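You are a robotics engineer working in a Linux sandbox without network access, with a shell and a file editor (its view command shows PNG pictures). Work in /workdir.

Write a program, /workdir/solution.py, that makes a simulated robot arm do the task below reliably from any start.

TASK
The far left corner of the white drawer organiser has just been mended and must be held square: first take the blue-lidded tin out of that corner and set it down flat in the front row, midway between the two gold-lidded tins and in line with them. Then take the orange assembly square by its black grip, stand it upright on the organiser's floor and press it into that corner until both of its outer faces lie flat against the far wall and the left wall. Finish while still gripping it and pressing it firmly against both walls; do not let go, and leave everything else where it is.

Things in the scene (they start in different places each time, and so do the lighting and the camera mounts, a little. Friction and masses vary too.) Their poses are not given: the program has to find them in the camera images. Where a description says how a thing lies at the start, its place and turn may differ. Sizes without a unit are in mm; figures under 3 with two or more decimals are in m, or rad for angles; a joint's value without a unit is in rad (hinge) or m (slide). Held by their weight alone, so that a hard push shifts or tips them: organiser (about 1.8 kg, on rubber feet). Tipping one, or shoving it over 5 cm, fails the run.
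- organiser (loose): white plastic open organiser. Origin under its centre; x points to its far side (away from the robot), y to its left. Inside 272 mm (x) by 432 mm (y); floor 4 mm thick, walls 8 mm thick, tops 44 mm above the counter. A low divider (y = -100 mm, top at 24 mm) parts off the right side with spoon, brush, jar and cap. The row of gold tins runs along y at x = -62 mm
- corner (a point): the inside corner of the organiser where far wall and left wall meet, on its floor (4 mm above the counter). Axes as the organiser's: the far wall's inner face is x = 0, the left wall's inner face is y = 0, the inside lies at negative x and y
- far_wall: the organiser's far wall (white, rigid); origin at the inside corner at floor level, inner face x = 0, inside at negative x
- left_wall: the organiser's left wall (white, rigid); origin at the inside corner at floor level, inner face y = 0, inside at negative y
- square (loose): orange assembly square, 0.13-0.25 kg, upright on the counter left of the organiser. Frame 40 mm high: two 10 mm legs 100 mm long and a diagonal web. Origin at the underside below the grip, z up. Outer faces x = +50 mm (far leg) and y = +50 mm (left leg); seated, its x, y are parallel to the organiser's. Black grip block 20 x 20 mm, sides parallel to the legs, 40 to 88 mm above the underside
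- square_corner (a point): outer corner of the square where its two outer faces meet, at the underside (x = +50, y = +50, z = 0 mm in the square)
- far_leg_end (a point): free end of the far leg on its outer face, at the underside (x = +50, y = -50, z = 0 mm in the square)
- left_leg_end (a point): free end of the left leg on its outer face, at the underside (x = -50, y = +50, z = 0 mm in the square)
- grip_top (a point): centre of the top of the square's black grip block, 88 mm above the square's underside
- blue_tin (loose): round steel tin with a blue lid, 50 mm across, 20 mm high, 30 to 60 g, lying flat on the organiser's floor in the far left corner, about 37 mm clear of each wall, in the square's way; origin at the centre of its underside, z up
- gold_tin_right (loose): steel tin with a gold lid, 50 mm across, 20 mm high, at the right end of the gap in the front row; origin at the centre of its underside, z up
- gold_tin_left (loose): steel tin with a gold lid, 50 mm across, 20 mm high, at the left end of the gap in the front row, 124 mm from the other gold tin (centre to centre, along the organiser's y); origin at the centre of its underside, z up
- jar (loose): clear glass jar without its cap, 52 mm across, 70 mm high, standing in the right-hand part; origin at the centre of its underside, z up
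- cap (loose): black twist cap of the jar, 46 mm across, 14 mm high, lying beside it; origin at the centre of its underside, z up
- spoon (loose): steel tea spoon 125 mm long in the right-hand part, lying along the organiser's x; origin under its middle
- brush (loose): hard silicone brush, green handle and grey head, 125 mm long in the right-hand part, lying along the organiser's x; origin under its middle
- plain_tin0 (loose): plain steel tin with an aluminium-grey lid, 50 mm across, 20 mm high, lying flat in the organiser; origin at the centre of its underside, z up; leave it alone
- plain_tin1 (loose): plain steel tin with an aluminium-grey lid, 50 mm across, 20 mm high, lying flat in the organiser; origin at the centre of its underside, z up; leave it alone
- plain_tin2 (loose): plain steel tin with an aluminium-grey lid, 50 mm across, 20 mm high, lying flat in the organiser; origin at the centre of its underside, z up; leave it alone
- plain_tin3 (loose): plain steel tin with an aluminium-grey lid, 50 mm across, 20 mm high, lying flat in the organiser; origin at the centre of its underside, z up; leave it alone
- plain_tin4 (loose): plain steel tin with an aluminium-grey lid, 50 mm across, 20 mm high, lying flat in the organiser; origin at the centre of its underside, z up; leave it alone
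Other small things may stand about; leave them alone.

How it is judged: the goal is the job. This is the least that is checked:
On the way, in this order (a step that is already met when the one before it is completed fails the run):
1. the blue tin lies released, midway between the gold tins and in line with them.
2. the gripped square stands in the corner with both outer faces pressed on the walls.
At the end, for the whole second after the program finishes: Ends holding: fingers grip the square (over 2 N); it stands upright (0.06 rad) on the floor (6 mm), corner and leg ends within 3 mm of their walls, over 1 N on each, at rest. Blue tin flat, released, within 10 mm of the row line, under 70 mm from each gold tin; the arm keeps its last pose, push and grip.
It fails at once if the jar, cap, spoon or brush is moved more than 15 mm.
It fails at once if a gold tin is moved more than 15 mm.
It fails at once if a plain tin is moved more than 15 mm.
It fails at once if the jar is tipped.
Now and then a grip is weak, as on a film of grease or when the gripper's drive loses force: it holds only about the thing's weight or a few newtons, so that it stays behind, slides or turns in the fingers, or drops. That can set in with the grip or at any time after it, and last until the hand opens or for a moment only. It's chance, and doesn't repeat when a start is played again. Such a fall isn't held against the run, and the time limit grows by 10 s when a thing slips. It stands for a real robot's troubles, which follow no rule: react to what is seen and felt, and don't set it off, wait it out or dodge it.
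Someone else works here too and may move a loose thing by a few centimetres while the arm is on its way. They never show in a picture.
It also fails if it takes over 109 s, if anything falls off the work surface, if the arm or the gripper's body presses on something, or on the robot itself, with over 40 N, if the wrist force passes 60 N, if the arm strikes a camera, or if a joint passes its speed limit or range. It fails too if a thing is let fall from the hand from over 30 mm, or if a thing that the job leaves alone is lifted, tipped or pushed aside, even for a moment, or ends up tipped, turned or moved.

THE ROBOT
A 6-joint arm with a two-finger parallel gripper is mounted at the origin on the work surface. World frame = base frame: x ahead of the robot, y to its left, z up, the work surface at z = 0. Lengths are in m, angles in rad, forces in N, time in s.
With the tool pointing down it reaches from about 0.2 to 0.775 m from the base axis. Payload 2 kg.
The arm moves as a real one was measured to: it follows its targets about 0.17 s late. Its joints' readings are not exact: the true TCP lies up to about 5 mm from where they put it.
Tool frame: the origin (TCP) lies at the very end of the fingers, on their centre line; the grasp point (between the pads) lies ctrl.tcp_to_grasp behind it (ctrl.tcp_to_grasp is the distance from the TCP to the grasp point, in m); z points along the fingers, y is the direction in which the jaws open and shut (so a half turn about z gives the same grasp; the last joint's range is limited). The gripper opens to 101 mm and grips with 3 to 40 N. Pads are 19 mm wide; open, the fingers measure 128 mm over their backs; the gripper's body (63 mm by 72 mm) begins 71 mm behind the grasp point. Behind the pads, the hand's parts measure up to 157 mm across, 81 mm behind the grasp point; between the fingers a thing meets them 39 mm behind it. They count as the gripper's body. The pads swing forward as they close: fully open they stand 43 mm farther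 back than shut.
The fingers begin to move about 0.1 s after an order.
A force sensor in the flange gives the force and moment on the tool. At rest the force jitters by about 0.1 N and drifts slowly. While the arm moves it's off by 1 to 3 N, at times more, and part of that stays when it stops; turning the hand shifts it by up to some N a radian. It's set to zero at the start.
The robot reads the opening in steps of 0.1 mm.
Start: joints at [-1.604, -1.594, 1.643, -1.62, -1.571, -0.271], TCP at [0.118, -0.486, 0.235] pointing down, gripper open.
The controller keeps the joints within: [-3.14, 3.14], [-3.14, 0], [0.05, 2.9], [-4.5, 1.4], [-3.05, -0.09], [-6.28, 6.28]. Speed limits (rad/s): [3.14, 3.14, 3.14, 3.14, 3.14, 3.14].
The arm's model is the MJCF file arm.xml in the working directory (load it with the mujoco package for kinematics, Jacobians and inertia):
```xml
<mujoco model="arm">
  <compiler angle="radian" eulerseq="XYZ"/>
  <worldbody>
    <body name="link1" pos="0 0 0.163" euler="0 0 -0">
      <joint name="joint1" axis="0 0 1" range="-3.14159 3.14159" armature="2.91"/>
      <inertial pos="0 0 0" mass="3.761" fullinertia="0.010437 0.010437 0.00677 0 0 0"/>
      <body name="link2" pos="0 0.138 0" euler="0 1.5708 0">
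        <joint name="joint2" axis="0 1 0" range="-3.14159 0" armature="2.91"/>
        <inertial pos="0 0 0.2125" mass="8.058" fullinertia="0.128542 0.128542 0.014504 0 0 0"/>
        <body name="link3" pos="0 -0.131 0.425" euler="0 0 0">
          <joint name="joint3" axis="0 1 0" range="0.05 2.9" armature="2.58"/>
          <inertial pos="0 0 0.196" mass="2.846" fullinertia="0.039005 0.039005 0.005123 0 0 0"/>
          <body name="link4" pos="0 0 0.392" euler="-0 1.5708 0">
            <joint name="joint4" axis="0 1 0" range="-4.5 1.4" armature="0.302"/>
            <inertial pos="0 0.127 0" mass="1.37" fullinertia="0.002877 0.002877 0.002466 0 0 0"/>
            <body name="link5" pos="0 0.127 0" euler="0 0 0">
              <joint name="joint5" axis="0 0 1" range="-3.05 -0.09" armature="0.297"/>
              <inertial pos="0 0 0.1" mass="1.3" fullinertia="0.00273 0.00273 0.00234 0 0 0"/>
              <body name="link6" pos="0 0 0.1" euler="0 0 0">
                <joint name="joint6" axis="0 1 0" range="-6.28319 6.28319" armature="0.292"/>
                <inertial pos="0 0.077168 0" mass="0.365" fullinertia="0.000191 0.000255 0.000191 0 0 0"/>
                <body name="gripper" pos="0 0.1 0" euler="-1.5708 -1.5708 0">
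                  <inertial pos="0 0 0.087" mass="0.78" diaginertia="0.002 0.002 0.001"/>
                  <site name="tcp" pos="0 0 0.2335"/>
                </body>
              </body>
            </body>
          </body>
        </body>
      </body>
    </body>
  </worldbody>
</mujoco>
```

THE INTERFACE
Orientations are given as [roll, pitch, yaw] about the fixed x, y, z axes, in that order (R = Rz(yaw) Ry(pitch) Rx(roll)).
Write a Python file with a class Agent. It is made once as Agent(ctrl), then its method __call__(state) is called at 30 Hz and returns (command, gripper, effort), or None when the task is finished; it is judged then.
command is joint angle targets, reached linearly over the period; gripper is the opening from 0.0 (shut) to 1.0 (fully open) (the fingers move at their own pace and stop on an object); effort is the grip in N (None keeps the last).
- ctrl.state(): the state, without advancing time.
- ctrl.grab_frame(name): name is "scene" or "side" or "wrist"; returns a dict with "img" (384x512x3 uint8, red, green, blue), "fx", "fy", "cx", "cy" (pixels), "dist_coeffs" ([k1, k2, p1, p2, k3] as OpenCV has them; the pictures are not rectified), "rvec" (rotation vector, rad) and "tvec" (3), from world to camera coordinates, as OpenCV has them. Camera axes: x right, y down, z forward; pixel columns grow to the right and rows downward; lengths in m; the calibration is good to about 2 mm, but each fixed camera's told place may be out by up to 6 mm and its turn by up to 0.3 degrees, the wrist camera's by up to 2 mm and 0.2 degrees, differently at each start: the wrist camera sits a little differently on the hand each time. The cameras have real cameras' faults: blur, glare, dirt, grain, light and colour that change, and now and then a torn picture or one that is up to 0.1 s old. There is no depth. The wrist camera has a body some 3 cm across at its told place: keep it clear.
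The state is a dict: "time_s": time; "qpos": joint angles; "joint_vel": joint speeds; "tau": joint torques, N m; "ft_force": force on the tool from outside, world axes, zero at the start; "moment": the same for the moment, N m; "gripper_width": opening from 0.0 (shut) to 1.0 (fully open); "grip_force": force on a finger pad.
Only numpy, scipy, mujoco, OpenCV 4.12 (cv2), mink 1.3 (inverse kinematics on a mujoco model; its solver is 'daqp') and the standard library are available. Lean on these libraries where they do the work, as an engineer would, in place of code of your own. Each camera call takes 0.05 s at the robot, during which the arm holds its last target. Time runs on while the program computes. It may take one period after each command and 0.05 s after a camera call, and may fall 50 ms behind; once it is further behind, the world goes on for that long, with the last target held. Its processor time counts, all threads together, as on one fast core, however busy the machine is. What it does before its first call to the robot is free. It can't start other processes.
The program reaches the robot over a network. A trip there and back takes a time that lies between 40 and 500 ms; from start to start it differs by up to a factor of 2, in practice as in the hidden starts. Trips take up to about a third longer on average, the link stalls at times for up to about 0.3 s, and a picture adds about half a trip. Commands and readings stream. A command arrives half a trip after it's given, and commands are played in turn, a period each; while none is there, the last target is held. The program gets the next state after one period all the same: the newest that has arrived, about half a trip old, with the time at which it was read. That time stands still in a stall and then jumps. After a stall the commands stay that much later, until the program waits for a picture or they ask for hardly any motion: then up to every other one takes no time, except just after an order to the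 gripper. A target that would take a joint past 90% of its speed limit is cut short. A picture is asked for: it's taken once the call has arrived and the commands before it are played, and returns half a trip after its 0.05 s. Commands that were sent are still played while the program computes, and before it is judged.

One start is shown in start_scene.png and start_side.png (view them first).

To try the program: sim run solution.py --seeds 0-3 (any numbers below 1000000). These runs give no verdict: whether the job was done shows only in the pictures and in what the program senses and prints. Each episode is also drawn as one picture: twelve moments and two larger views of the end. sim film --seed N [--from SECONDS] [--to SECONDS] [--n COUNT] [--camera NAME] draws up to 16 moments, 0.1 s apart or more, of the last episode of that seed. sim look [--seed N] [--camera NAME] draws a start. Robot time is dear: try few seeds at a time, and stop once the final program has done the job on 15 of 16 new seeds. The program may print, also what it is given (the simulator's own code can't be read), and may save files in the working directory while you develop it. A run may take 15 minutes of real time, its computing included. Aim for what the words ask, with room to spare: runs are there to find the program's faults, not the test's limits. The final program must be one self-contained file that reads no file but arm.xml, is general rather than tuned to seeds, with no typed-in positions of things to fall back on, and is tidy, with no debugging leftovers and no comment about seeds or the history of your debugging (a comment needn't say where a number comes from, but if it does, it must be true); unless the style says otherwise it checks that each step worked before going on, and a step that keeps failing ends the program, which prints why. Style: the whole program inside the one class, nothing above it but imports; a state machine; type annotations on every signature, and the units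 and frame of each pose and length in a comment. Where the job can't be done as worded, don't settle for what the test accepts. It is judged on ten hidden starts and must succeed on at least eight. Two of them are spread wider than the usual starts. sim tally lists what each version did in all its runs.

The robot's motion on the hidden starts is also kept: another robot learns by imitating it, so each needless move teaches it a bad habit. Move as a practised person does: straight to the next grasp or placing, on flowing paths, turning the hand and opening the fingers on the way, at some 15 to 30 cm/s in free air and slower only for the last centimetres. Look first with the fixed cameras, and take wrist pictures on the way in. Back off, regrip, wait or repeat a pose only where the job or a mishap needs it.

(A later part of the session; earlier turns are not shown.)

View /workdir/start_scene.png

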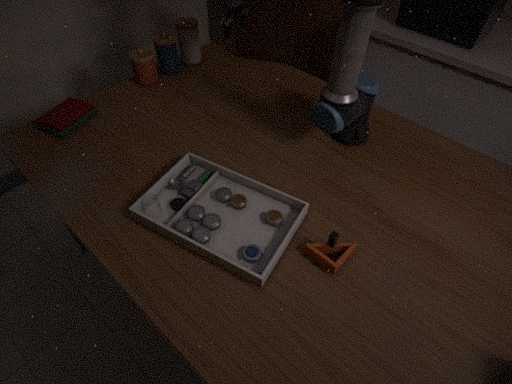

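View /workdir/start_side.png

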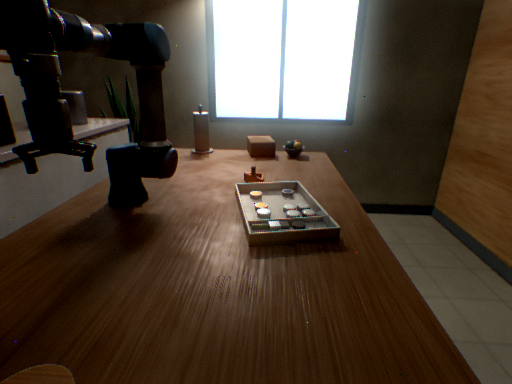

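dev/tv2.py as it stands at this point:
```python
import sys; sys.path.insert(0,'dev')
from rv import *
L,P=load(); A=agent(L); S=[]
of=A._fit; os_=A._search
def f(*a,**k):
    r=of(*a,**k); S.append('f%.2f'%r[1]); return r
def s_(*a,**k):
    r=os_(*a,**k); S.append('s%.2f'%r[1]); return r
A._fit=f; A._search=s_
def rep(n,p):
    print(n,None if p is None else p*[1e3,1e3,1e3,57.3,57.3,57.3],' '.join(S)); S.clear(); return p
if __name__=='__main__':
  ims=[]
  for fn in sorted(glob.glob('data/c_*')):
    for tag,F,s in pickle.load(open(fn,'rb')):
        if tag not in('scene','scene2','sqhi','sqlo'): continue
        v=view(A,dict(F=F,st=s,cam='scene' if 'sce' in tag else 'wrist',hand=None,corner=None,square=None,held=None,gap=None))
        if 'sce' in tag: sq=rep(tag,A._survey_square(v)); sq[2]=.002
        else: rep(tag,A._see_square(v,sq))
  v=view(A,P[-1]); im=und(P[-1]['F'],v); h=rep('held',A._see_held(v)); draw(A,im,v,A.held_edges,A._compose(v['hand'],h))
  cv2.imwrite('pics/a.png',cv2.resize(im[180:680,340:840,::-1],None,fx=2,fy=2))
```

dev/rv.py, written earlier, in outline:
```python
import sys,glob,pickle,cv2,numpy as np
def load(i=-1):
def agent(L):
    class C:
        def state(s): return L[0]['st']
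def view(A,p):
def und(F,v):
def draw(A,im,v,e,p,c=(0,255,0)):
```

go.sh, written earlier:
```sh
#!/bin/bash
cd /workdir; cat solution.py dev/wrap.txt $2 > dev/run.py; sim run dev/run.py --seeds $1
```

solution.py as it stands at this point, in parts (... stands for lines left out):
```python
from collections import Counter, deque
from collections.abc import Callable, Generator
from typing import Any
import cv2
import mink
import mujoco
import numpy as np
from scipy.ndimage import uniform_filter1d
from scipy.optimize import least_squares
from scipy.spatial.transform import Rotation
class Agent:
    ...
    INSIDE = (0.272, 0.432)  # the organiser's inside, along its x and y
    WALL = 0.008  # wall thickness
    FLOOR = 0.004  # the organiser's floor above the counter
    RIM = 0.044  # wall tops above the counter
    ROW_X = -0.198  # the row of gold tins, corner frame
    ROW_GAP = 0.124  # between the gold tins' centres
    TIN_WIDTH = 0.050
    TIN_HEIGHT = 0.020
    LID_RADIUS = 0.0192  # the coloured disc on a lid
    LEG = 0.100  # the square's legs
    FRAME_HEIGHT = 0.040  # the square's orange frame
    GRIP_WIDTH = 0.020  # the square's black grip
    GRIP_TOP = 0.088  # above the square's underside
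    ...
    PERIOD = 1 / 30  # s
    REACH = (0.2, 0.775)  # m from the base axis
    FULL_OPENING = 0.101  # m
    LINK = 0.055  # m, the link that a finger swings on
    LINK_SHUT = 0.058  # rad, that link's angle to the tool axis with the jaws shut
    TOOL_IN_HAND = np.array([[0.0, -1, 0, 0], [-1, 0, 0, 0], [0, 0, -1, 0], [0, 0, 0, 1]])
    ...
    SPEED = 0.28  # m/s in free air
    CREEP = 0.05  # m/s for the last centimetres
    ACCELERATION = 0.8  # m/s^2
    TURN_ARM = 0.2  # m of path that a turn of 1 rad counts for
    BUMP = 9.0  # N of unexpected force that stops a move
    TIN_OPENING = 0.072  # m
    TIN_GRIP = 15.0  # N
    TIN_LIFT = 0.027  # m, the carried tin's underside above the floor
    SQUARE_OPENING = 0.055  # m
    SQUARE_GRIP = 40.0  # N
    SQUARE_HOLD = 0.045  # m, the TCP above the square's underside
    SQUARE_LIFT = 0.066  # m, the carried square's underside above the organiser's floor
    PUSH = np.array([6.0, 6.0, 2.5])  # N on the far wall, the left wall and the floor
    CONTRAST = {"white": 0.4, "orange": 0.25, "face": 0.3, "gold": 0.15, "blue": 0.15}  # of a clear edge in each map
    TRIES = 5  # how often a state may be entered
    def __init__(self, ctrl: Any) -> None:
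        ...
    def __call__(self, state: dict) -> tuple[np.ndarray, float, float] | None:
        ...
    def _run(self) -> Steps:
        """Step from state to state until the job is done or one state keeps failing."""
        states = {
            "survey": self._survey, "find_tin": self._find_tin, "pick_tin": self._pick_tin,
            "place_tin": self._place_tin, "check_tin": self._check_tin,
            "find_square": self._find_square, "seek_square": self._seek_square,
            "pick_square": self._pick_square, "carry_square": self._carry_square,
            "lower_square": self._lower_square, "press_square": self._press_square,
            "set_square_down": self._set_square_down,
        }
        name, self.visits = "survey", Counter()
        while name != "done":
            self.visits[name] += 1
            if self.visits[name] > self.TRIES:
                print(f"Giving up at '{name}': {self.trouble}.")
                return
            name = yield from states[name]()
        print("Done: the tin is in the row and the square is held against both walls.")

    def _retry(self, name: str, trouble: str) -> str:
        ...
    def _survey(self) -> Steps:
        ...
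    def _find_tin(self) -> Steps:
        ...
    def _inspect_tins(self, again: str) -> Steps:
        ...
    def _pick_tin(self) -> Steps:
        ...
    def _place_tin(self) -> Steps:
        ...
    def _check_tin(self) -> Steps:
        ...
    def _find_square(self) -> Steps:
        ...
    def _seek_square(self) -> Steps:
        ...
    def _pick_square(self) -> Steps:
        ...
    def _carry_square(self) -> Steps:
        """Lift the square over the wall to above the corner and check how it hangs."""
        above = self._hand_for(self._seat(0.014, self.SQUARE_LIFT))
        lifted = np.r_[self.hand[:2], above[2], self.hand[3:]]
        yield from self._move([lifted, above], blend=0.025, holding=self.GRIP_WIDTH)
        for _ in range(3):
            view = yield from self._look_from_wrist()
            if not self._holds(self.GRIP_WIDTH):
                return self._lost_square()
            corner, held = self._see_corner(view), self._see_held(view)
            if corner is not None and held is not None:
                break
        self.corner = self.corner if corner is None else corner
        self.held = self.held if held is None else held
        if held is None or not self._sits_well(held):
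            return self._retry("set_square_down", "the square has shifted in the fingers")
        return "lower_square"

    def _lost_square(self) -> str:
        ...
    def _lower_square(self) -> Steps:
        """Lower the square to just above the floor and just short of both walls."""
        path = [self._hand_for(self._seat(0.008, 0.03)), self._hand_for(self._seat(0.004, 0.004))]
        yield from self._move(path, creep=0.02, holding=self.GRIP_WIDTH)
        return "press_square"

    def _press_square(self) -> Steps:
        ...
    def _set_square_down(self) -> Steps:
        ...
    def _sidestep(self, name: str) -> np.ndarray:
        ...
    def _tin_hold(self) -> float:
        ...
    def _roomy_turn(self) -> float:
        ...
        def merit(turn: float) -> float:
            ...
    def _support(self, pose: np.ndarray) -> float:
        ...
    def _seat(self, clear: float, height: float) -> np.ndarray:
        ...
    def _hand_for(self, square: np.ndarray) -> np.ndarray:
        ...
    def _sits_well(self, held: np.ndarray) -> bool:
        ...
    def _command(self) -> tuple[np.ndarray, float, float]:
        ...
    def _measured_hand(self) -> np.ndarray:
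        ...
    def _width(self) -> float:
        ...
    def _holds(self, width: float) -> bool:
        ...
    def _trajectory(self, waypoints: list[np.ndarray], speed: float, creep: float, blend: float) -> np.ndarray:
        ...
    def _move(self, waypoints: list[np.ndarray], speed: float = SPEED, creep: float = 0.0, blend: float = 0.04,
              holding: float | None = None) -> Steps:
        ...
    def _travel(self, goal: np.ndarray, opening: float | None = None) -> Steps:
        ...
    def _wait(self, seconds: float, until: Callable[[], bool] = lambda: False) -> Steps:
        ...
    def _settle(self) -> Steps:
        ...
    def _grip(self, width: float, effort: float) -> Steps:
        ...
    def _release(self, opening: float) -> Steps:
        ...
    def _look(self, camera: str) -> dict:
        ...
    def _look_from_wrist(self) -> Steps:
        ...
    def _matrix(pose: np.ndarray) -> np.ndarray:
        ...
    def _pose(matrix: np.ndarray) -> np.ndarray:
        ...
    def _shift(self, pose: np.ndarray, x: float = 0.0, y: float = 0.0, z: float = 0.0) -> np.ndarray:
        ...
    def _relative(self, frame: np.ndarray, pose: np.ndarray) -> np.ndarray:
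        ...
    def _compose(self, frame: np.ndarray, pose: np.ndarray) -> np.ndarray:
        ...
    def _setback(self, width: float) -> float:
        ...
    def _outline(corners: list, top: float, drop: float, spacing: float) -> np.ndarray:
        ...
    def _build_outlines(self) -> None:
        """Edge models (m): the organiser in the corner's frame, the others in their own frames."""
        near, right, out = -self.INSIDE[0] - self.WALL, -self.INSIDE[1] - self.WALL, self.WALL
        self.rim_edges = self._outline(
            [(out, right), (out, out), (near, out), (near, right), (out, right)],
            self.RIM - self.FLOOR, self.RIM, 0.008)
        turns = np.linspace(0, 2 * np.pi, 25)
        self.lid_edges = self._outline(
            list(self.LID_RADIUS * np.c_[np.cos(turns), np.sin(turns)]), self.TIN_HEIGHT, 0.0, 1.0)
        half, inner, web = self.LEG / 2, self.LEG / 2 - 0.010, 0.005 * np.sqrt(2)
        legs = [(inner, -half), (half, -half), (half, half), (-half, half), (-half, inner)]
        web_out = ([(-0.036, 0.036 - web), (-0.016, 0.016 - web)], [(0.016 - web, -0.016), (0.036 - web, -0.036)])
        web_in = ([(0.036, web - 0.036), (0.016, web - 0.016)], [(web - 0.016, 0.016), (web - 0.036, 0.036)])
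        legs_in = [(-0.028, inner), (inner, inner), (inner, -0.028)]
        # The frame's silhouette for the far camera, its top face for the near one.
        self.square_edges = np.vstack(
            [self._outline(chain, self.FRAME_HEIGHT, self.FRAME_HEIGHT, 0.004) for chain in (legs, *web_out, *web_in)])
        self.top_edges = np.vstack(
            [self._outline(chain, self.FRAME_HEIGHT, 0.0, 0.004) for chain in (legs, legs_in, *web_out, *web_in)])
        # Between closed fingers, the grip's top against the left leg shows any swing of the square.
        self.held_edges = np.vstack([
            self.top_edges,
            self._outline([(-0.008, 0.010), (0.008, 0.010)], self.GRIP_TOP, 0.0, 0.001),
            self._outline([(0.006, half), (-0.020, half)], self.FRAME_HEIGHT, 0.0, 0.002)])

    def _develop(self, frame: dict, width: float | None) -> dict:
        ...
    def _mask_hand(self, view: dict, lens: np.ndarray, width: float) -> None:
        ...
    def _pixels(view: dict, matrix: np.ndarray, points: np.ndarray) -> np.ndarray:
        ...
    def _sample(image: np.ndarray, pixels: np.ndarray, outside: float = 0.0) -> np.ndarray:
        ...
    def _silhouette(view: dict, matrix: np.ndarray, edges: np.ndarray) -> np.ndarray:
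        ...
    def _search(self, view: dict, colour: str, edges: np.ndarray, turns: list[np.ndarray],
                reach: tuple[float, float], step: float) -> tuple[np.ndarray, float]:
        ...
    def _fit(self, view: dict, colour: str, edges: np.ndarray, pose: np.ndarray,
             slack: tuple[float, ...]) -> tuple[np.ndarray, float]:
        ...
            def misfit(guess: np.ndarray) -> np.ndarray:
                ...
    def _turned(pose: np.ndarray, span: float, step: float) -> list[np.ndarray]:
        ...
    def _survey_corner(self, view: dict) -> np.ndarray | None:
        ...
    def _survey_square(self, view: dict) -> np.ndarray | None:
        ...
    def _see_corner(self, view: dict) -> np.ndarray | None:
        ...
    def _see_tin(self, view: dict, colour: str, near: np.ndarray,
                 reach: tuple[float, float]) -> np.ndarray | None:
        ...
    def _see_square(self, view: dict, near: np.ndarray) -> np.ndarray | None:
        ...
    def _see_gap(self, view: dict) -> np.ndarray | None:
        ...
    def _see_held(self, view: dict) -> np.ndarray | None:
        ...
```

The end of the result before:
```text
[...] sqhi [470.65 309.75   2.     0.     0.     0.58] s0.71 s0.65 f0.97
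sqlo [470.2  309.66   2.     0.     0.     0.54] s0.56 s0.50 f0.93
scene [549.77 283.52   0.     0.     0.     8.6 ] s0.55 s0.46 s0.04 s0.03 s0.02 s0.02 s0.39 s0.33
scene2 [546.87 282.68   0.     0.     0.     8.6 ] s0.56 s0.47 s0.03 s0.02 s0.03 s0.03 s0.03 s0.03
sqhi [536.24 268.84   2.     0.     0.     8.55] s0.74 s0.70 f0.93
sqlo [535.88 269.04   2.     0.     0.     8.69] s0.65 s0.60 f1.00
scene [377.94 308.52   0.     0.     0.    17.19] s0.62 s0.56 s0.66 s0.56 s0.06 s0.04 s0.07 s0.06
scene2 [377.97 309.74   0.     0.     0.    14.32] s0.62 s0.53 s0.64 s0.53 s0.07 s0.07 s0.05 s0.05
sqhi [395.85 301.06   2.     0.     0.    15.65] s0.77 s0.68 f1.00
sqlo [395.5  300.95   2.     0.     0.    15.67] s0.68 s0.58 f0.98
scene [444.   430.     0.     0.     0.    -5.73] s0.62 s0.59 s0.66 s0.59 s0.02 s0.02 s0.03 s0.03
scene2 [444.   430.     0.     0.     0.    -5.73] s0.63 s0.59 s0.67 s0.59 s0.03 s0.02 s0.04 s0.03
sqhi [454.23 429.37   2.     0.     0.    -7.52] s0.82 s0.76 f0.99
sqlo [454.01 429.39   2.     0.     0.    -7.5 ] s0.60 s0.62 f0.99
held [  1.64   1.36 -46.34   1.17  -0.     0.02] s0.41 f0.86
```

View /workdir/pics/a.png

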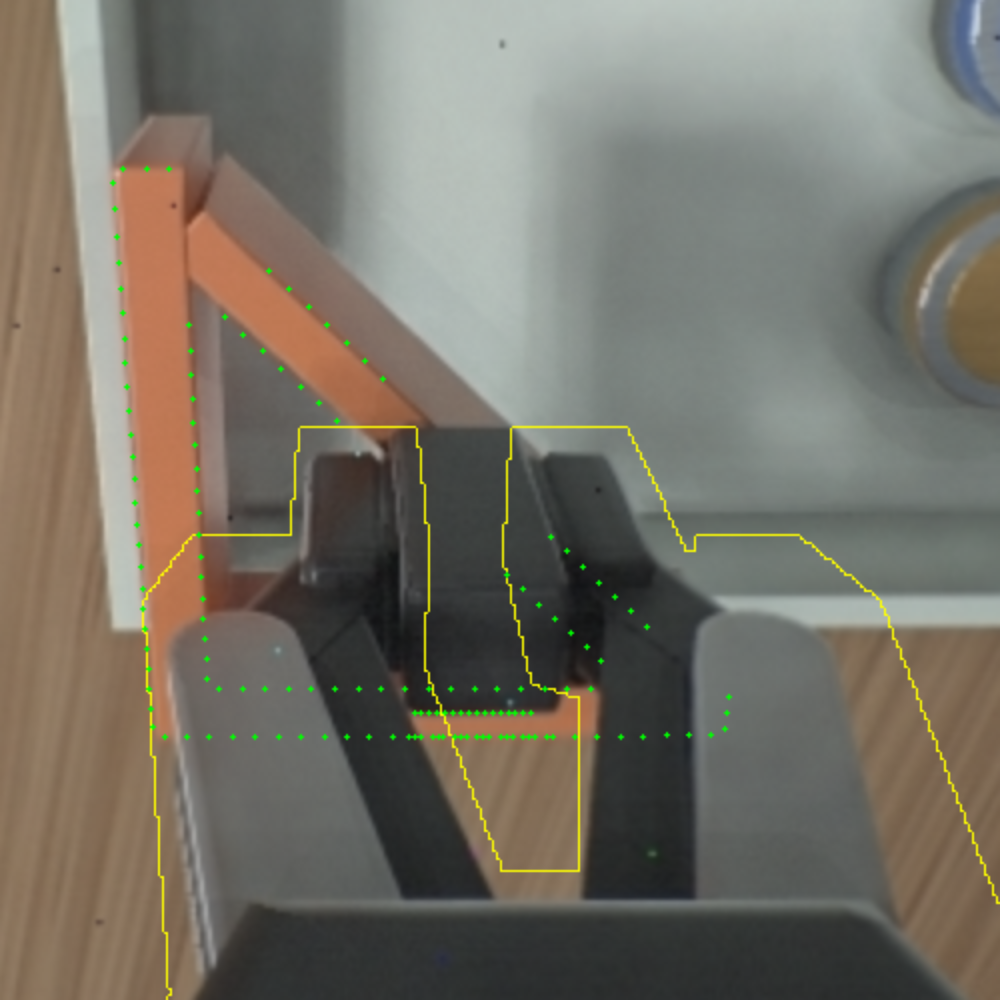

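```bash
cd /workdir; cat > dev/edges.py <<'E'
import sys; sys.path.insert(0,'dev')
from tv2 import *
G={'far_out':[(.05,-.04),(.05,.04)],'left_out':[(.04,.05),(-.04,.05)],'far_in':[(.04,.035),(.04,-.025)],'left_in':[(.025,.04),(.038,.04)],'end':[(.042,-.05),(.048,-.05)],'webout':[(.016,-.016),(.03,-.03)],'webin':[(.03,-.03),(.016,-.016)],'webout2':[(-.03,.03),(-.018,.018)],'webin2':[(-.022,.022),(-.03,.03)]}
print(list(G))
def meas(v,p):
    M=A._matrix(p); out=[]
    for k,c in G.items():
        e=A._outline(c,.04,0,.002); o=np.arange(-.003,.003,.0001)+(.0045 if 'web' in k else 0)
        P=e[:,None,:3]+o[:,None]*e[:,None,3:6]; pr=A._sample(v['face'],A._pixels(v,M,P)).mean(0); g=-np.gradient(pr); w=np.maximum(g-.7*g.max(),0); out.append(w@o/w.sum()*1e3)
    print(np.array(out))
for fn in sorted(glob.glob('data/c_*')):
    for tag,F,s in pickle.load(open(fn,'rb')):
        if tag not in('scene','sqlo'): continue
        v=view(A,dict(F=F,st=s,cam='scene' if 'sce' in tag else 'wrist',hand=None,corner=None,square=None,held=None,gap=None))
        if 'sce' in tag: sq=A._survey_square(v); sq[2]=.002
        else: meas(v,A._see_square(v,sq))
v=view(A,P[-1]); meas(v,A._compose(v['hand'],A._see_held(v)))
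E
python dev/edges.py
```

```text
['far_out', 'left_out', 'far_in', 'left_in', 'end', 'webout', 'webin', 'webout2', 'webin2']
[ 2.55  0.11  0.05 -0.31  0.34  4.89  4.23  5.53  1.76]
[ 0.09  0.1   0.18 -0.07  0.32  4.7   4.45  4.63  7.37]
[0.14 0.15 0.22 0.07 0.28 4.78 4.04 1.74 2.18]
[ 0.1   0.09  0.01 -0.03  0.45  4.66  4.3   4.76  4.36]
[-0.08 -0.09 -0.16 -1.15  0.17  4.72  4.42  4.68  4.42]
[-0.05 -0.07  0.07   nan  0.28  4.67  4.    2.12   nan]
/workdir/dev/edges.py:9: RuntimeWarning: invalid value encountered in scalar divide
  P=e[:,None,:3]+o[:,None]*e[:,None,3:6]; pr=A._sample(v['face'],A._pixels(v,M,P)).mean(0); g=-np.gradient(pr); w=np.maximum(g-.7*g.max(),0); out.append(w@o/w.sum()*1e3)
```

```bash
cd /workdir; sed -i 's/0.005 \* np.sqrt(2)/0.0045 * np.sqrt(2)/' solution.py; dev/go.sh 1; python - <<'E'
import sys; sys.path.insert(0,'dev')
from rv import *
L,P=load(); table(L,('lower_square','press_square'),4)
E
```

```text
seed 1: ran (30.67 s, 0.23 s of it while the program computed)
  peaks (forces smoothed over 0.04 s; joint_speed as a share of its limit): {'wrist_N': 14.04, 'joint_speed': 0.29}
  printed:
      survey _survey_corner  [580.1, 280.3, 4.0, 0.0, 0.0, 12.9] s0.94 s0.79
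      survey _survey_square  [514.0, 398.6, 0.0, 0.0, 0.0, -5.7] s0.75 s0.67 s0.75 s0.67 s0.16 s0.12 s0.50 s0.66
      find_tin _see_corner  [580.1, 281.5, 4.4, 0.0, 0.0, 13.0] s0.28 f1.00
      find_tin _see_tin gold [-199.5, -63.5, 0.0, 0.0, 0.0, -0.0] s0.83 f1.00
      find_tin _see_tin gold [-199.5, -188.1, 0.0, 0.0, 0.0, -0.0] s0.92 f1.00
      find_tin _see_tin blue [-62.4, -66.1, 0.0, 0.0, 0.0, -0.0] s0.79 f1.00
      check_tin _see_corner  [580.3, 280.6, 6.0, 0.0, 0.0, 13.1] s0.35 f1.00
      check_tin _see_tin gold [-199.3, -62.7, 0.0, 0.0, 0.0, 0.0] s0.84 f1.00
      check_tin _see_tin gold [-199.5, -186.9, 0.0, 0.0, 0.0, 0.0] s0.94 f1.00
      check_tin _see_tin blue [-198.8, -125.4, 0.0, 0.0, 0.0, 0.0] s0.75 f1.00
      find_square _see_square  [514.7, 402.7, 2.0, 0.0, 0.0, -7.9] s0.67 s0.65 f0.96
      carry_square _see_corner  [579.8, 279.7, 5.8, 0.0, 0.0, 13.0] s0.19 f0.93
      carry_square _see_held  [1.5, 0.9, -45.3, 1.2, -0.0, 0.0] s0.42 f0.94
      press_square _see_corner  [579.3, 280.1, 5.9, 0.0, 0.0, 13.0] s0.16 f1.00
      press_square _see_held  [1.3, -0.1, -45.4, 0.9, 0.0, 0.0] s0.42 f0.95
    Done: the tin is in the row and the square is held against both walls.
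    survey@0.0 find_tin@0.4 pick_tin@4.2 place_tin@6.0 check_tin@8.4 find_square@10.0 pick_square@12.0 carry_square@13.7 lower_square@15.9 press_square@16.9
    data/r_1799219371017.pkl
seed 1 drawn, picture: /workdir/pics/film_9_1.png
1 run
16.06 lower_square cmd [-62.89 -63.   108.37] meas [-63.33 -63.33 110.88] F [-0.24  0.81 -2.69] M [-0.04 -0.06 -0.18] w 19.1 g 35.7
16.19 lower_square cmd [-61.45 -61.28  94.55] meas [-63.34 -63.31 110.88] F [-0.21  0.79 -2.37] M [-0.06 -0.1  -0.11] w 19.1 g 35.7
16.32 lower_square cmd [-59.22 -58.75  75.13] meas [-63.28 -63.28 110.6 ] F [ 0.    0.99 -2.07] M [-0.08 -0.04 -0.08] w 19.1 g 35.7
16.46 lower_square cmd [-57.86 -57.31  65.  ] meas [-62.79 -62.88 107.03] F [ 0.09  0.42 -1.63] M [-0.32  0.26  0.07] w 19.1 g 35.7
16.59 lower_square cmd [-56.87 -56.31  58.44] meas [-61.32 -61.32  94.82] F [-0.03  0.7  -1.52] M [-0.23 -0.01 -0.  ] w 19.1 g 35.7
16.73 lower_square cmd [-55.91 -55.36  52.26] meas [-59.72 -59.21  78.48] F [ 0.21  1.06 -2.56] M [-0.11  0.02 -0.  ] w 19.1 g 35.7
16.86 lower_square cmd [-55.48 -54.93  49.46] meas [-58.38 -57.64  67.23] F [ 0.82  0.66 -2.76] M [-0.07 -0.12  0.06] w 19.1 g 35.7
16.99 press_square cmd [-55.47 -54.91  49.34] meas [-57.19 -56.5   59.57] F [-0.14  0.05 -1.57] M [-0.2  -0.04  0.01] w 19.1 g 35.7
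17.12 press_square cmd [-55.47 -54.91  49.34] meas [-56.33 -55.55  53.45] F [ 0.05  0.97 -1.93] M [-0.09 -0.15 -0.01] w 19.1 g 35.7
17.26 press_square cmd [-55.47 -54.91  49.34] meas [-55.89 -55.08  50.2 ] F [-0.18  0.05 -2.2 ] M [-0.1  -0.13 -0.08] w 19.1 g 35.7
17.39 press_square cmd [-55.47 -54.91  49.34] meas [-55.68 -54.97  49.38] F [ 0.5  -0.18 -2.36] M [-0.11 -0.07  0.04] w 19.1 g 35.7
17.52 press_square cmd [-55.47 -54.91  49.29] meas [-55.65 -54.92  49.16] F [ 0.54 -0.06 -1.86] M [-0.2  -0.07  0.05] w 19.1 g 35.7
17.66 press_square cmd [-55.47 -54.91  49.09] meas [-55.66 -54.93  49.13] F [ 0.18  0.12 -2.24] M [-0.06 -0.07  0.  ] w 19.1 g 35.7
17.79 press_square cmd [-55.47 -54.91  48.89] meas [-55.61 -54.87  49.16] F [ 0.44  0.2  -2.1 ] M [-0.18 -0.14  0.  ] w 19.1 g 35.7
17.93 press_square cmd [-55.47 -54.91  48.69] meas [-55.67 -54.9   49.05] F [ 0.23  0.16 -1.97] M [-0.15 -0.03  0.03] w 19.1 g 35.7
18.06 press_square cmd [-55.47 -54.91  48.49] meas [-55.63 -54.9   48.93] F [ 0.49  0.28 -1.98] M [-0.14 -0.03  0.03] w 19.1 g 35.7
18.19 press_square cmd [-55.47 -54.91  48.29] meas [-55.65 -54.9   48.68] F [ 0.23 -0.08 -1.63] M [-0.25 -0.04  0.01] w 19.1 g 35.7
18.32 press_square cmd [-55.47 -54.91  48.09] meas [-55.65 -54.89  48.49] F [ 0.08 -0.13 -1.64] M [-0.19 -0.12  0.04] w 19.1 g 35.7
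18.46 press_square cmd [-55.47 -54.91  47.89] meas [-55.65 -54.89  48.32] F [-0.25 -0.3  -1.45] M [-0.14  0.04 -0.06] w 19.1 g 35.7
18.59 press_square cmd [-55.47 -54.91  47.69] meas [-55.63 -54.88  48.14] F [-0.02  0.14 -1.9 ] M [-0.22 -0.06 -0.  ] w 19.1 g 35.7
18.73 press_square cmd [-55.47 -54.91  47.49] meas [-55.66 -54.87  47.9 ] F [ 0.04 -0.2  -1.94] M [-0.18 -0.14  0.03] w 19.1 g 35.7
18.86 press_square cmd [-55.47 -54.91  47.29] meas [-55.63 -54.9   47.74] F [ 0.14 -0.38 -1.76] M [-0.16 -0.   -0.02] w 19.1 g 35.7
18.99 press_square cmd [-55.47 -54.91  47.09] meas [-55.65 -54.89  47.5 ] F [ 0.4  -0.38 -1.84] M [-0.18 -0.    0.08] w 19.1 g 35.7
19.12 press_square cmd [-55.47 -54.91  46.89] meas [-55.66 -54.88  47.3 ] F [-0.28 -0.66 -2.12] M [-0.24 -0.04  0.  ] w 19.1 g 35.7
19.26 press_square cmd [-55.47 -54.91  46.69] meas [-55.65 -54.9   47.11] F [ 0.1  -0.8  -1.88] M [-0.11 -0.04  0.11] w 19.1 g 35.7
19.39 press_square cmd [-55.47 -54.91  46.49] meas [-55.66 -54.9   46.88] F [ 0.6  -0.57 -2.1 ] M [-0.14 -0.06  0.04] w 19.1 g 35.7
19.52 press_square cmd [-55.47 -54.91  46.29] meas [-55.64 -54.92  46.71] F [ 0.25 -0.92 -2.19] M [-0.24 -0.07  0.1 ] w 19.1 g 35.7
19.66 press_square cmd [-55.47 -54.91  46.09] meas [-55.65 -54.92  46.46] F [-0.05 -0.47 -1.7 ] M [-0.1  -0.03 -0.01] w 19.1 g 35.7
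19.79 press_square cmd [-55.47 -54.91  45.89] meas [-55.63 -54.9   46.32] F [ 0.08 -0.49 -2.23] M [-0.25  0.01 -0.02] w 19.1 g 35.7
19.93 press_square cmd [-55.47 -54.91  45.69] meas [-55.63 -54.93  46.12] F [ 0.05 -0.47 -2.53] M [-0.17 -0.03  0.04] w 19.1 g 35.7
20.06 press_square cmd [-55.47 -54.91  45.49] meas [-55.65 -54.88  45.89] F [-0.36 -0.04 -1.69] M [0.03 0.08 0.05] w 19.1 g 35.7
20.19 press_square cmd [-55.47 -54.91  45.29] meas [-55.62 -54.9   45.75] F [-0.58  0.01 -0.79] M [ 0.18  0.83 -0.06] w 19.1 g 35.8
20.32 press_square cmd [-55.47 -54.91  45.19] meas [-55.51 -54.88  45.7 ] F [-0.84  0.22  0.53] M [ 0.19  1.66 -0.11] w 19.1 g 36.0
20.46 press_square cmd [-55.47 -54.91  45.19] meas [-55.47 -54.9   45.58] F [-0.97  0.35  1.58] M [ 0.22  2.42 -0.2 ] w 19.1 g 36.1
20.59 press_square cmd [-55.47 -54.91  45.19] meas [-55.42 -54.91  45.5 ] F [-1.32  0.08  3.24] M [ 0.12  3.05 -0.27] w 19.1 g 36.3
20.73 press_square cmd [-55.47 -54.91  45.19] meas [-55.4  -54.88  45.43] F [-1.74  0.01  3.67] M [ 0.    3.27 -0.26] w 19.1 g 36.3
20.86 press_square cmd [-55.47 -54.91  45.19] meas [-55.37 -54.87  45.45] F [-1.68 -0.09  3.66] M [ 0.04  3.56 -0.26] w 19.1 g 36.3
20.99 press_square cmd [-55.47 -54.91  45.19] meas [-55.32 -54.89  45.48] F [-1.52  0.07  3.62] M [ 0.02  3.66 -0.32] w 19.1 g 36.3
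21.12 press_square cmd [-55.47 -54.91  45.19] meas [-55.36 -54.87  45.47] F [-1.7   0.13  3.89] M [ 0.    3.77 -0.38] w 19.1 g 36.3
21.26 press_square cmd [-55.47 -54.91  45.19] meas [-55.38 -54.9   45.46] F [-1.55  0.06  3.87] M [-0.01  3.63 -0.32] w 19.1 g 36.3
21.39 press_square cmd [-55.47 -54.91  45.19] meas [-55.35 -54.89  45.46] F [-1.73  0.08  3.91] M [ 0.01  3.7  -0.28] w 19.1 g 36.3
21.52 press_square cmd [-55.47 -54.91  45.19] meas [-55.36 -54.88  45.42] F [-1.57  0.11  3.97] M [-0.09  3.63 -0.35] w 19.1 g 36.3
21.66 press_square cmd [-55.47 -54.91  45.19] meas [-55.36 -54.88  45.47] F [-1.67  0.2   3.83] M [ 0.03  3.69 -0.32] w 19.1 g 36.3
21.79 press_square cmd [-55.42 -54.86  45.19] meas [-55.38 -54.88  45.43] F [-1.46  0.35  3.76] M [-0.01  3.68 -0.32] w 19.1 g 36.3
21.93 press_square cmd [-55.22 -54.66  45.19] meas [-55.38 -54.87  45.46] F [-1.75 -0.09  3.71] M [-0.12  3.67 -0.45] w 19.1 g 36.3
22.06 press_square cmd [-55.02 -54.46  45.19] meas [-55.34 -54.89  45.46] F [-1.94  0.22  3.67] M [-0.    3.65 -0.39] w 19.1 g 36.3
22.19 press_square cmd [-54.82 -54.26  45.19] meas [-55.31 -54.86  45.43] F [-1.49 -0.15  3.69] M [-1.38  3.55 -0.43] w 19.1 g 36.3
22.32 press_square cmd [-54.62 -54.06  45.19] meas [-55.12 -54.76  45.43] F [-1.47 -0.52  3.11] M [-3.41  3.23 -0.65] w 19.1 g 36.3
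22.46 press_square cmd [-54.42 -53.86  45.19] meas [-54.96 -54.64  45.4 ] F [-1.27 -1.31  3.33] M [-4.71  2.71 -0.71] w 19.1 g 36.3
22.59 press_square cmd [-54.22 -53.66  45.19] meas [-54.74 -54.52  45.4 ] F [-1.21 -0.85  3.69] M [-5.48  2.18 -0.81] w 19.1 g 36.3
22.73 press_square cmd [-54.02 -53.46  45.19] meas [-54.5  -54.32  45.41] F [-0.79 -0.99  3.08] M [-5.76  1.84 -0.74] w 19.1 g 36.3
22.86 press_square cmd [-53.82 -53.26  45.19] meas [-54.33 -54.14  45.4 ] F [-0.66 -0.79  3.54] M [-5.94  1.74 -0.82] w 19.1 g 36.3
22.99 press_square cmd [-53.62 -53.06  45.19] meas [-54.11 -53.94  45.43] F [-0.77 -0.79  3.24] M [-6.06  1.7  -0.76] w 19.1 g 36.3
23.12 press_square cmd [-53.42 -52.86  45.19] meas [-53.91 -53.73  45.41] F [-1.07 -0.64  3.32] M [-6.02  1.62 -0.86] w 19.1 g 36.3
23.26 press_square cmd [-53.22 -52.66  45.19] meas [-53.73 -53.54  45.39] F [-0.48 -0.79  3.04] M [-6.01  1.62 -0.71] w 19.1 g 36.3
23.39 press_square cmd [-53.02 -52.46  45.19] meas [-53.52 -53.33  45.4 ] F [-0.85 -0.96  3.12] M [-6.01  1.58 -0.76] w 19.1 g 36.3
23.52 press_square cmd [-52.82 -52.26  45.19] meas [-53.3  -53.13  45.41] F [-0.78 -0.7   3.19] M [-6.11  1.56 -0.79] w 19.1 g 36.3
23.66 press_square cmd [-52.62 -52.06  45.19] meas [-53.1  -52.94  45.4 ] F [-0.83 -1.17  2.97] M [-6.05  1.68 -0.83] w 19.1 g 36.3
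23.79 press_square cmd [-52.42 -51.86  45.19] meas [-52.92 -52.72  45.42] F [-0.72 -0.9   3.01] M [-6.1   1.63 -0.76] w 19.1 g 36.3
23.93 press_square cmd [-52.22 -51.66  45.19] meas [-52.72 -52.55  45.43] F [-0.67 -1.01  2.73] M [-5.99  1.56 -0.67] w 19.1 g 36.3
24.06 press_square cmd [-52.02 -51.46  45.19] meas [-52.51 -52.33  45.4 ] F [-0.85 -0.91  2.34] M [-5.98  1.58 -0.75] w 19.1 g 36.3
24.19 press_square cmd [-51.82 -51.26  45.19] meas [-52.33 -52.16  45.42] F [-1.03 -0.93  2.94] M [-6.09  1.57 -0.85] w 19.1 g 36.3
24.32 press_square cmd [-51.62 -51.06  45.19] meas [-52.1  -51.93  45.42] F [-0.9  -0.63  3.09] M [-6.    1.58 -0.85] w 19.1 g 36.3
24.46 press_square cmd [-51.42 -50.86  45.19] meas [-51.91 -51.72  45.4 ] F [-1.32 -0.81  2.77] M [-5.93  1.59 -0.86] w 19.1 g 36.3
24.59 press_square cmd [-51.22 -50.66  45.19] meas [-51.7  -51.55  45.4 ] F [-1.07 -1.06  2.39] M [-6.12  2.   -0.85] w 19.1 g 36.2
24.73 press_square cmd [-51.02 -50.46  45.19] meas [-51.6  -51.39  45.4 ] F [-2.29 -1.23  3.88] M [-8.09  6.07 -1.65] w 19.1 g 36.4
24.86 press_square cmd [-50.87 -50.26  45.19] meas [-51.5  -51.28  45.4 ] F [-3.85 -2.27  5.01] M [-10.03  10.39  -2.36] w 19.2 g 36.5
24.99 press_square cmd [-50.87 -50.06  45.19] meas [-51.39 -51.17  45.41] F [-5.43 -2.69  5.64] M [-12.59  15.68  -2.79] w 19.2 g 36.6
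25.12 press_square cmd [-50.87 -49.96  45.19] meas [-51.36 -51.12  45.39] F [-7.57 -3.92  7.16] M [-16.19  21.88  -2.78] w 19.2 g 36.7
25.26 press_square cmd [-50.87 -49.96  45.19] meas [-51.34 -51.07  45.39] F [-8.52 -5.34  8.22] M [-20.07  25.44  -2.66] w 19.2 g 36.8
25.39 press_square cmd [-50.87 -49.96  45.19] meas [-51.33 -51.02  45.39] F [-9.27 -6.15  8.28] M [-23.2   26.46  -2.69] w 19.2 g 36.8
25.52 press_square cmd [-50.87 -49.96  45.19] meas [-51.32 -50.96  45.41] F [-8.88 -6.15  8.2 ] M [-23.05  26.71  -2.68] w 19.2 g 36.8
25.66 press_square cmd [-50.87 -49.96  45.19] meas [-51.33 -50.93  45.37] F [-9.14 -6.27  8.23] M [-23.31  26.8   -2.69] w 19.2 g 36.8
25.79 press_square cmd [-50.87 -49.96  45.19] meas [-51.3  -50.96  45.4 ] F [-8.9  -6.35  8.06] M [-23.34  26.8   -2.57] w 19.2 g 36.8
25.93 press_square cmd [-50.87 -49.96  45.19] meas [-51.31 -50.94  45.38] F [-8.51 -6.25  8.23] M [-23.4   26.76  -2.57] w 19.2 g 36.8
26.06 press_square cmd [-50.87 -49.96  45.19] meas [-51.3  -50.94  45.39] F [-8.61 -6.39  8.11] M [-23.38  26.91  -2.65] w 19.2 g 36.8
26.19 press_square cmd [-50.87 -49.96  45.19] meas [-51.29 -50.94  45.41] F [-9.07 -6.27  8.07] M [-23.43  26.86  -2.59] w 19.2 g 36.8
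26.32 press_square cmd [-50.87 -49.96  45.19] meas [-51.33 -50.96  45.37] F [-8.64 -6.19  8.26] M [-23.42  26.78  -2.59] w 19.2 g 36.8
26.46 press_square cmd [-50.87 -49.96  45.19] meas [-51.34 -50.96  45.36] F [-8.85 -6.51  8.3 ] M [-23.4   26.76  -2.62] w 19.2 g 36.8
26.59 press_square cmd [-50.87 -49.96  45.19] meas [-51.3  -50.96  45.4 ] F [-8.98 -6.12  8.29] M [-23.42  26.84  -2.64] w 19.2 g 36.8
26.73 press_square cmd [-50.87 -49.96  45.19] meas [-51.32 -50.95  45.41] F [-8.89 -6.3   8.09] M [-23.43  26.83  -2.67] w 19.2 g 36.8
26.86 press_square cmd [-50.87 -49.96  45.19] meas [-51.31 -50.94  45.37] F [-8.67 -6.25  8.18] M [-23.44  26.78  -2.56] w 19.2 g 36.8
26.99 press_square cmd [-50.87 -49.96  45.19] meas [-51.32 -50.94  45.37] F [-8.75 -6.08  8.15] M [-23.42  26.76  -2.65] w 19.2 g 36.8
27.12 press_square cmd [-50.87 -49.96  45.19] meas [-51.31 -50.95  45.42] F [-9.1  -6.54  8.03] M [-23.42  26.87  -2.64] w 19.2 g 36.8
27.26 press_square cmd [-50.87 -49.96  45.19] meas [-51.31 -50.94  45.41] F [-9.22 -6.49  7.96] M [-23.46  26.81  -2.71] w 19.2 g 36.8
27.39 press_square cmd [-50.87 -49.96  45.19] meas [-51.32 -50.95  45.38] F [-9.03 -6.31  8.04] M [-23.52  26.82  -2.61] w 19.2 g 36.8
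27.52 press_square cmd [-50.87 -49.96  45.19] meas [-51.33 -50.97  45.38] F [-9.27 -6.31  8.12] M [-23.53  26.8   -2.69] w 19.2 g 36.8
27.66 press_square cmd [-50.87 -49.96  45.19] meas [-51.34 -50.94  45.38] F [-9.24 -6.47  7.94] M [-23.45  26.87  -2.58] w 19.2 g 36.8
27.79 press_square cmd [-50.87 -49.96  45.19] meas [-51.34 -50.95  45.38] F [-8.76 -6.33  8.18] M [-23.5   26.79  -2.63] w 19.2 g 36.8
27.93 press_square cmd [-50.87 -49.96  45.19] meas [-51.33 -50.95  45.38] F [-8.86 -6.41  8.36] M [-23.59  26.96  -2.63] w 19.2 g 36.8
28.06 press_square cmd [-50.87 -49.96  45.19] meas [-51.31 -50.97  45.4 ] F [-8.8  -6.23  8.16] M [-23.5   26.79  -2.66] w 19.2 g 36.8
28.19 press_square cmd [-50.87 -49.96  45.19] meas [-51.3  -50.94  45.4 ] F [-8.78 -6.21  8.19] M [-23.47  26.76  -2.68] w 19.2 g 36.8
28.32 press_square cmd [-50.87 -49.96  45.19] meas [-51.32 -50.94  45.4 ] F [-8.86 -6.5   8.14] M [-23.5   26.88  -2.65] w 19.2 g 36.8
28.46 press_square cmd [-50.87 -49.96  45.19] meas [-51.3  -50.98  45.43] F [-8.97 -6.44  7.99] M [-23.5   26.78  -2.6 ] w 19.2 g 36.8
28.59 press_square cmd [-50.87 -49.96  45.19] meas [-51.34 -50.96  45.38] F [-8.92 -6.43  8.27] M [-23.46  26.76  -2.58] w 19.2 g 36.8
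28.73 press_square cmd [-50.87 -49.96  45.19] meas [-51.32 -50.93  45.41] F [-9.24 -6.41  7.96] M [-23.54  26.77  -2.6 ] w 19.2 g 36.8
```

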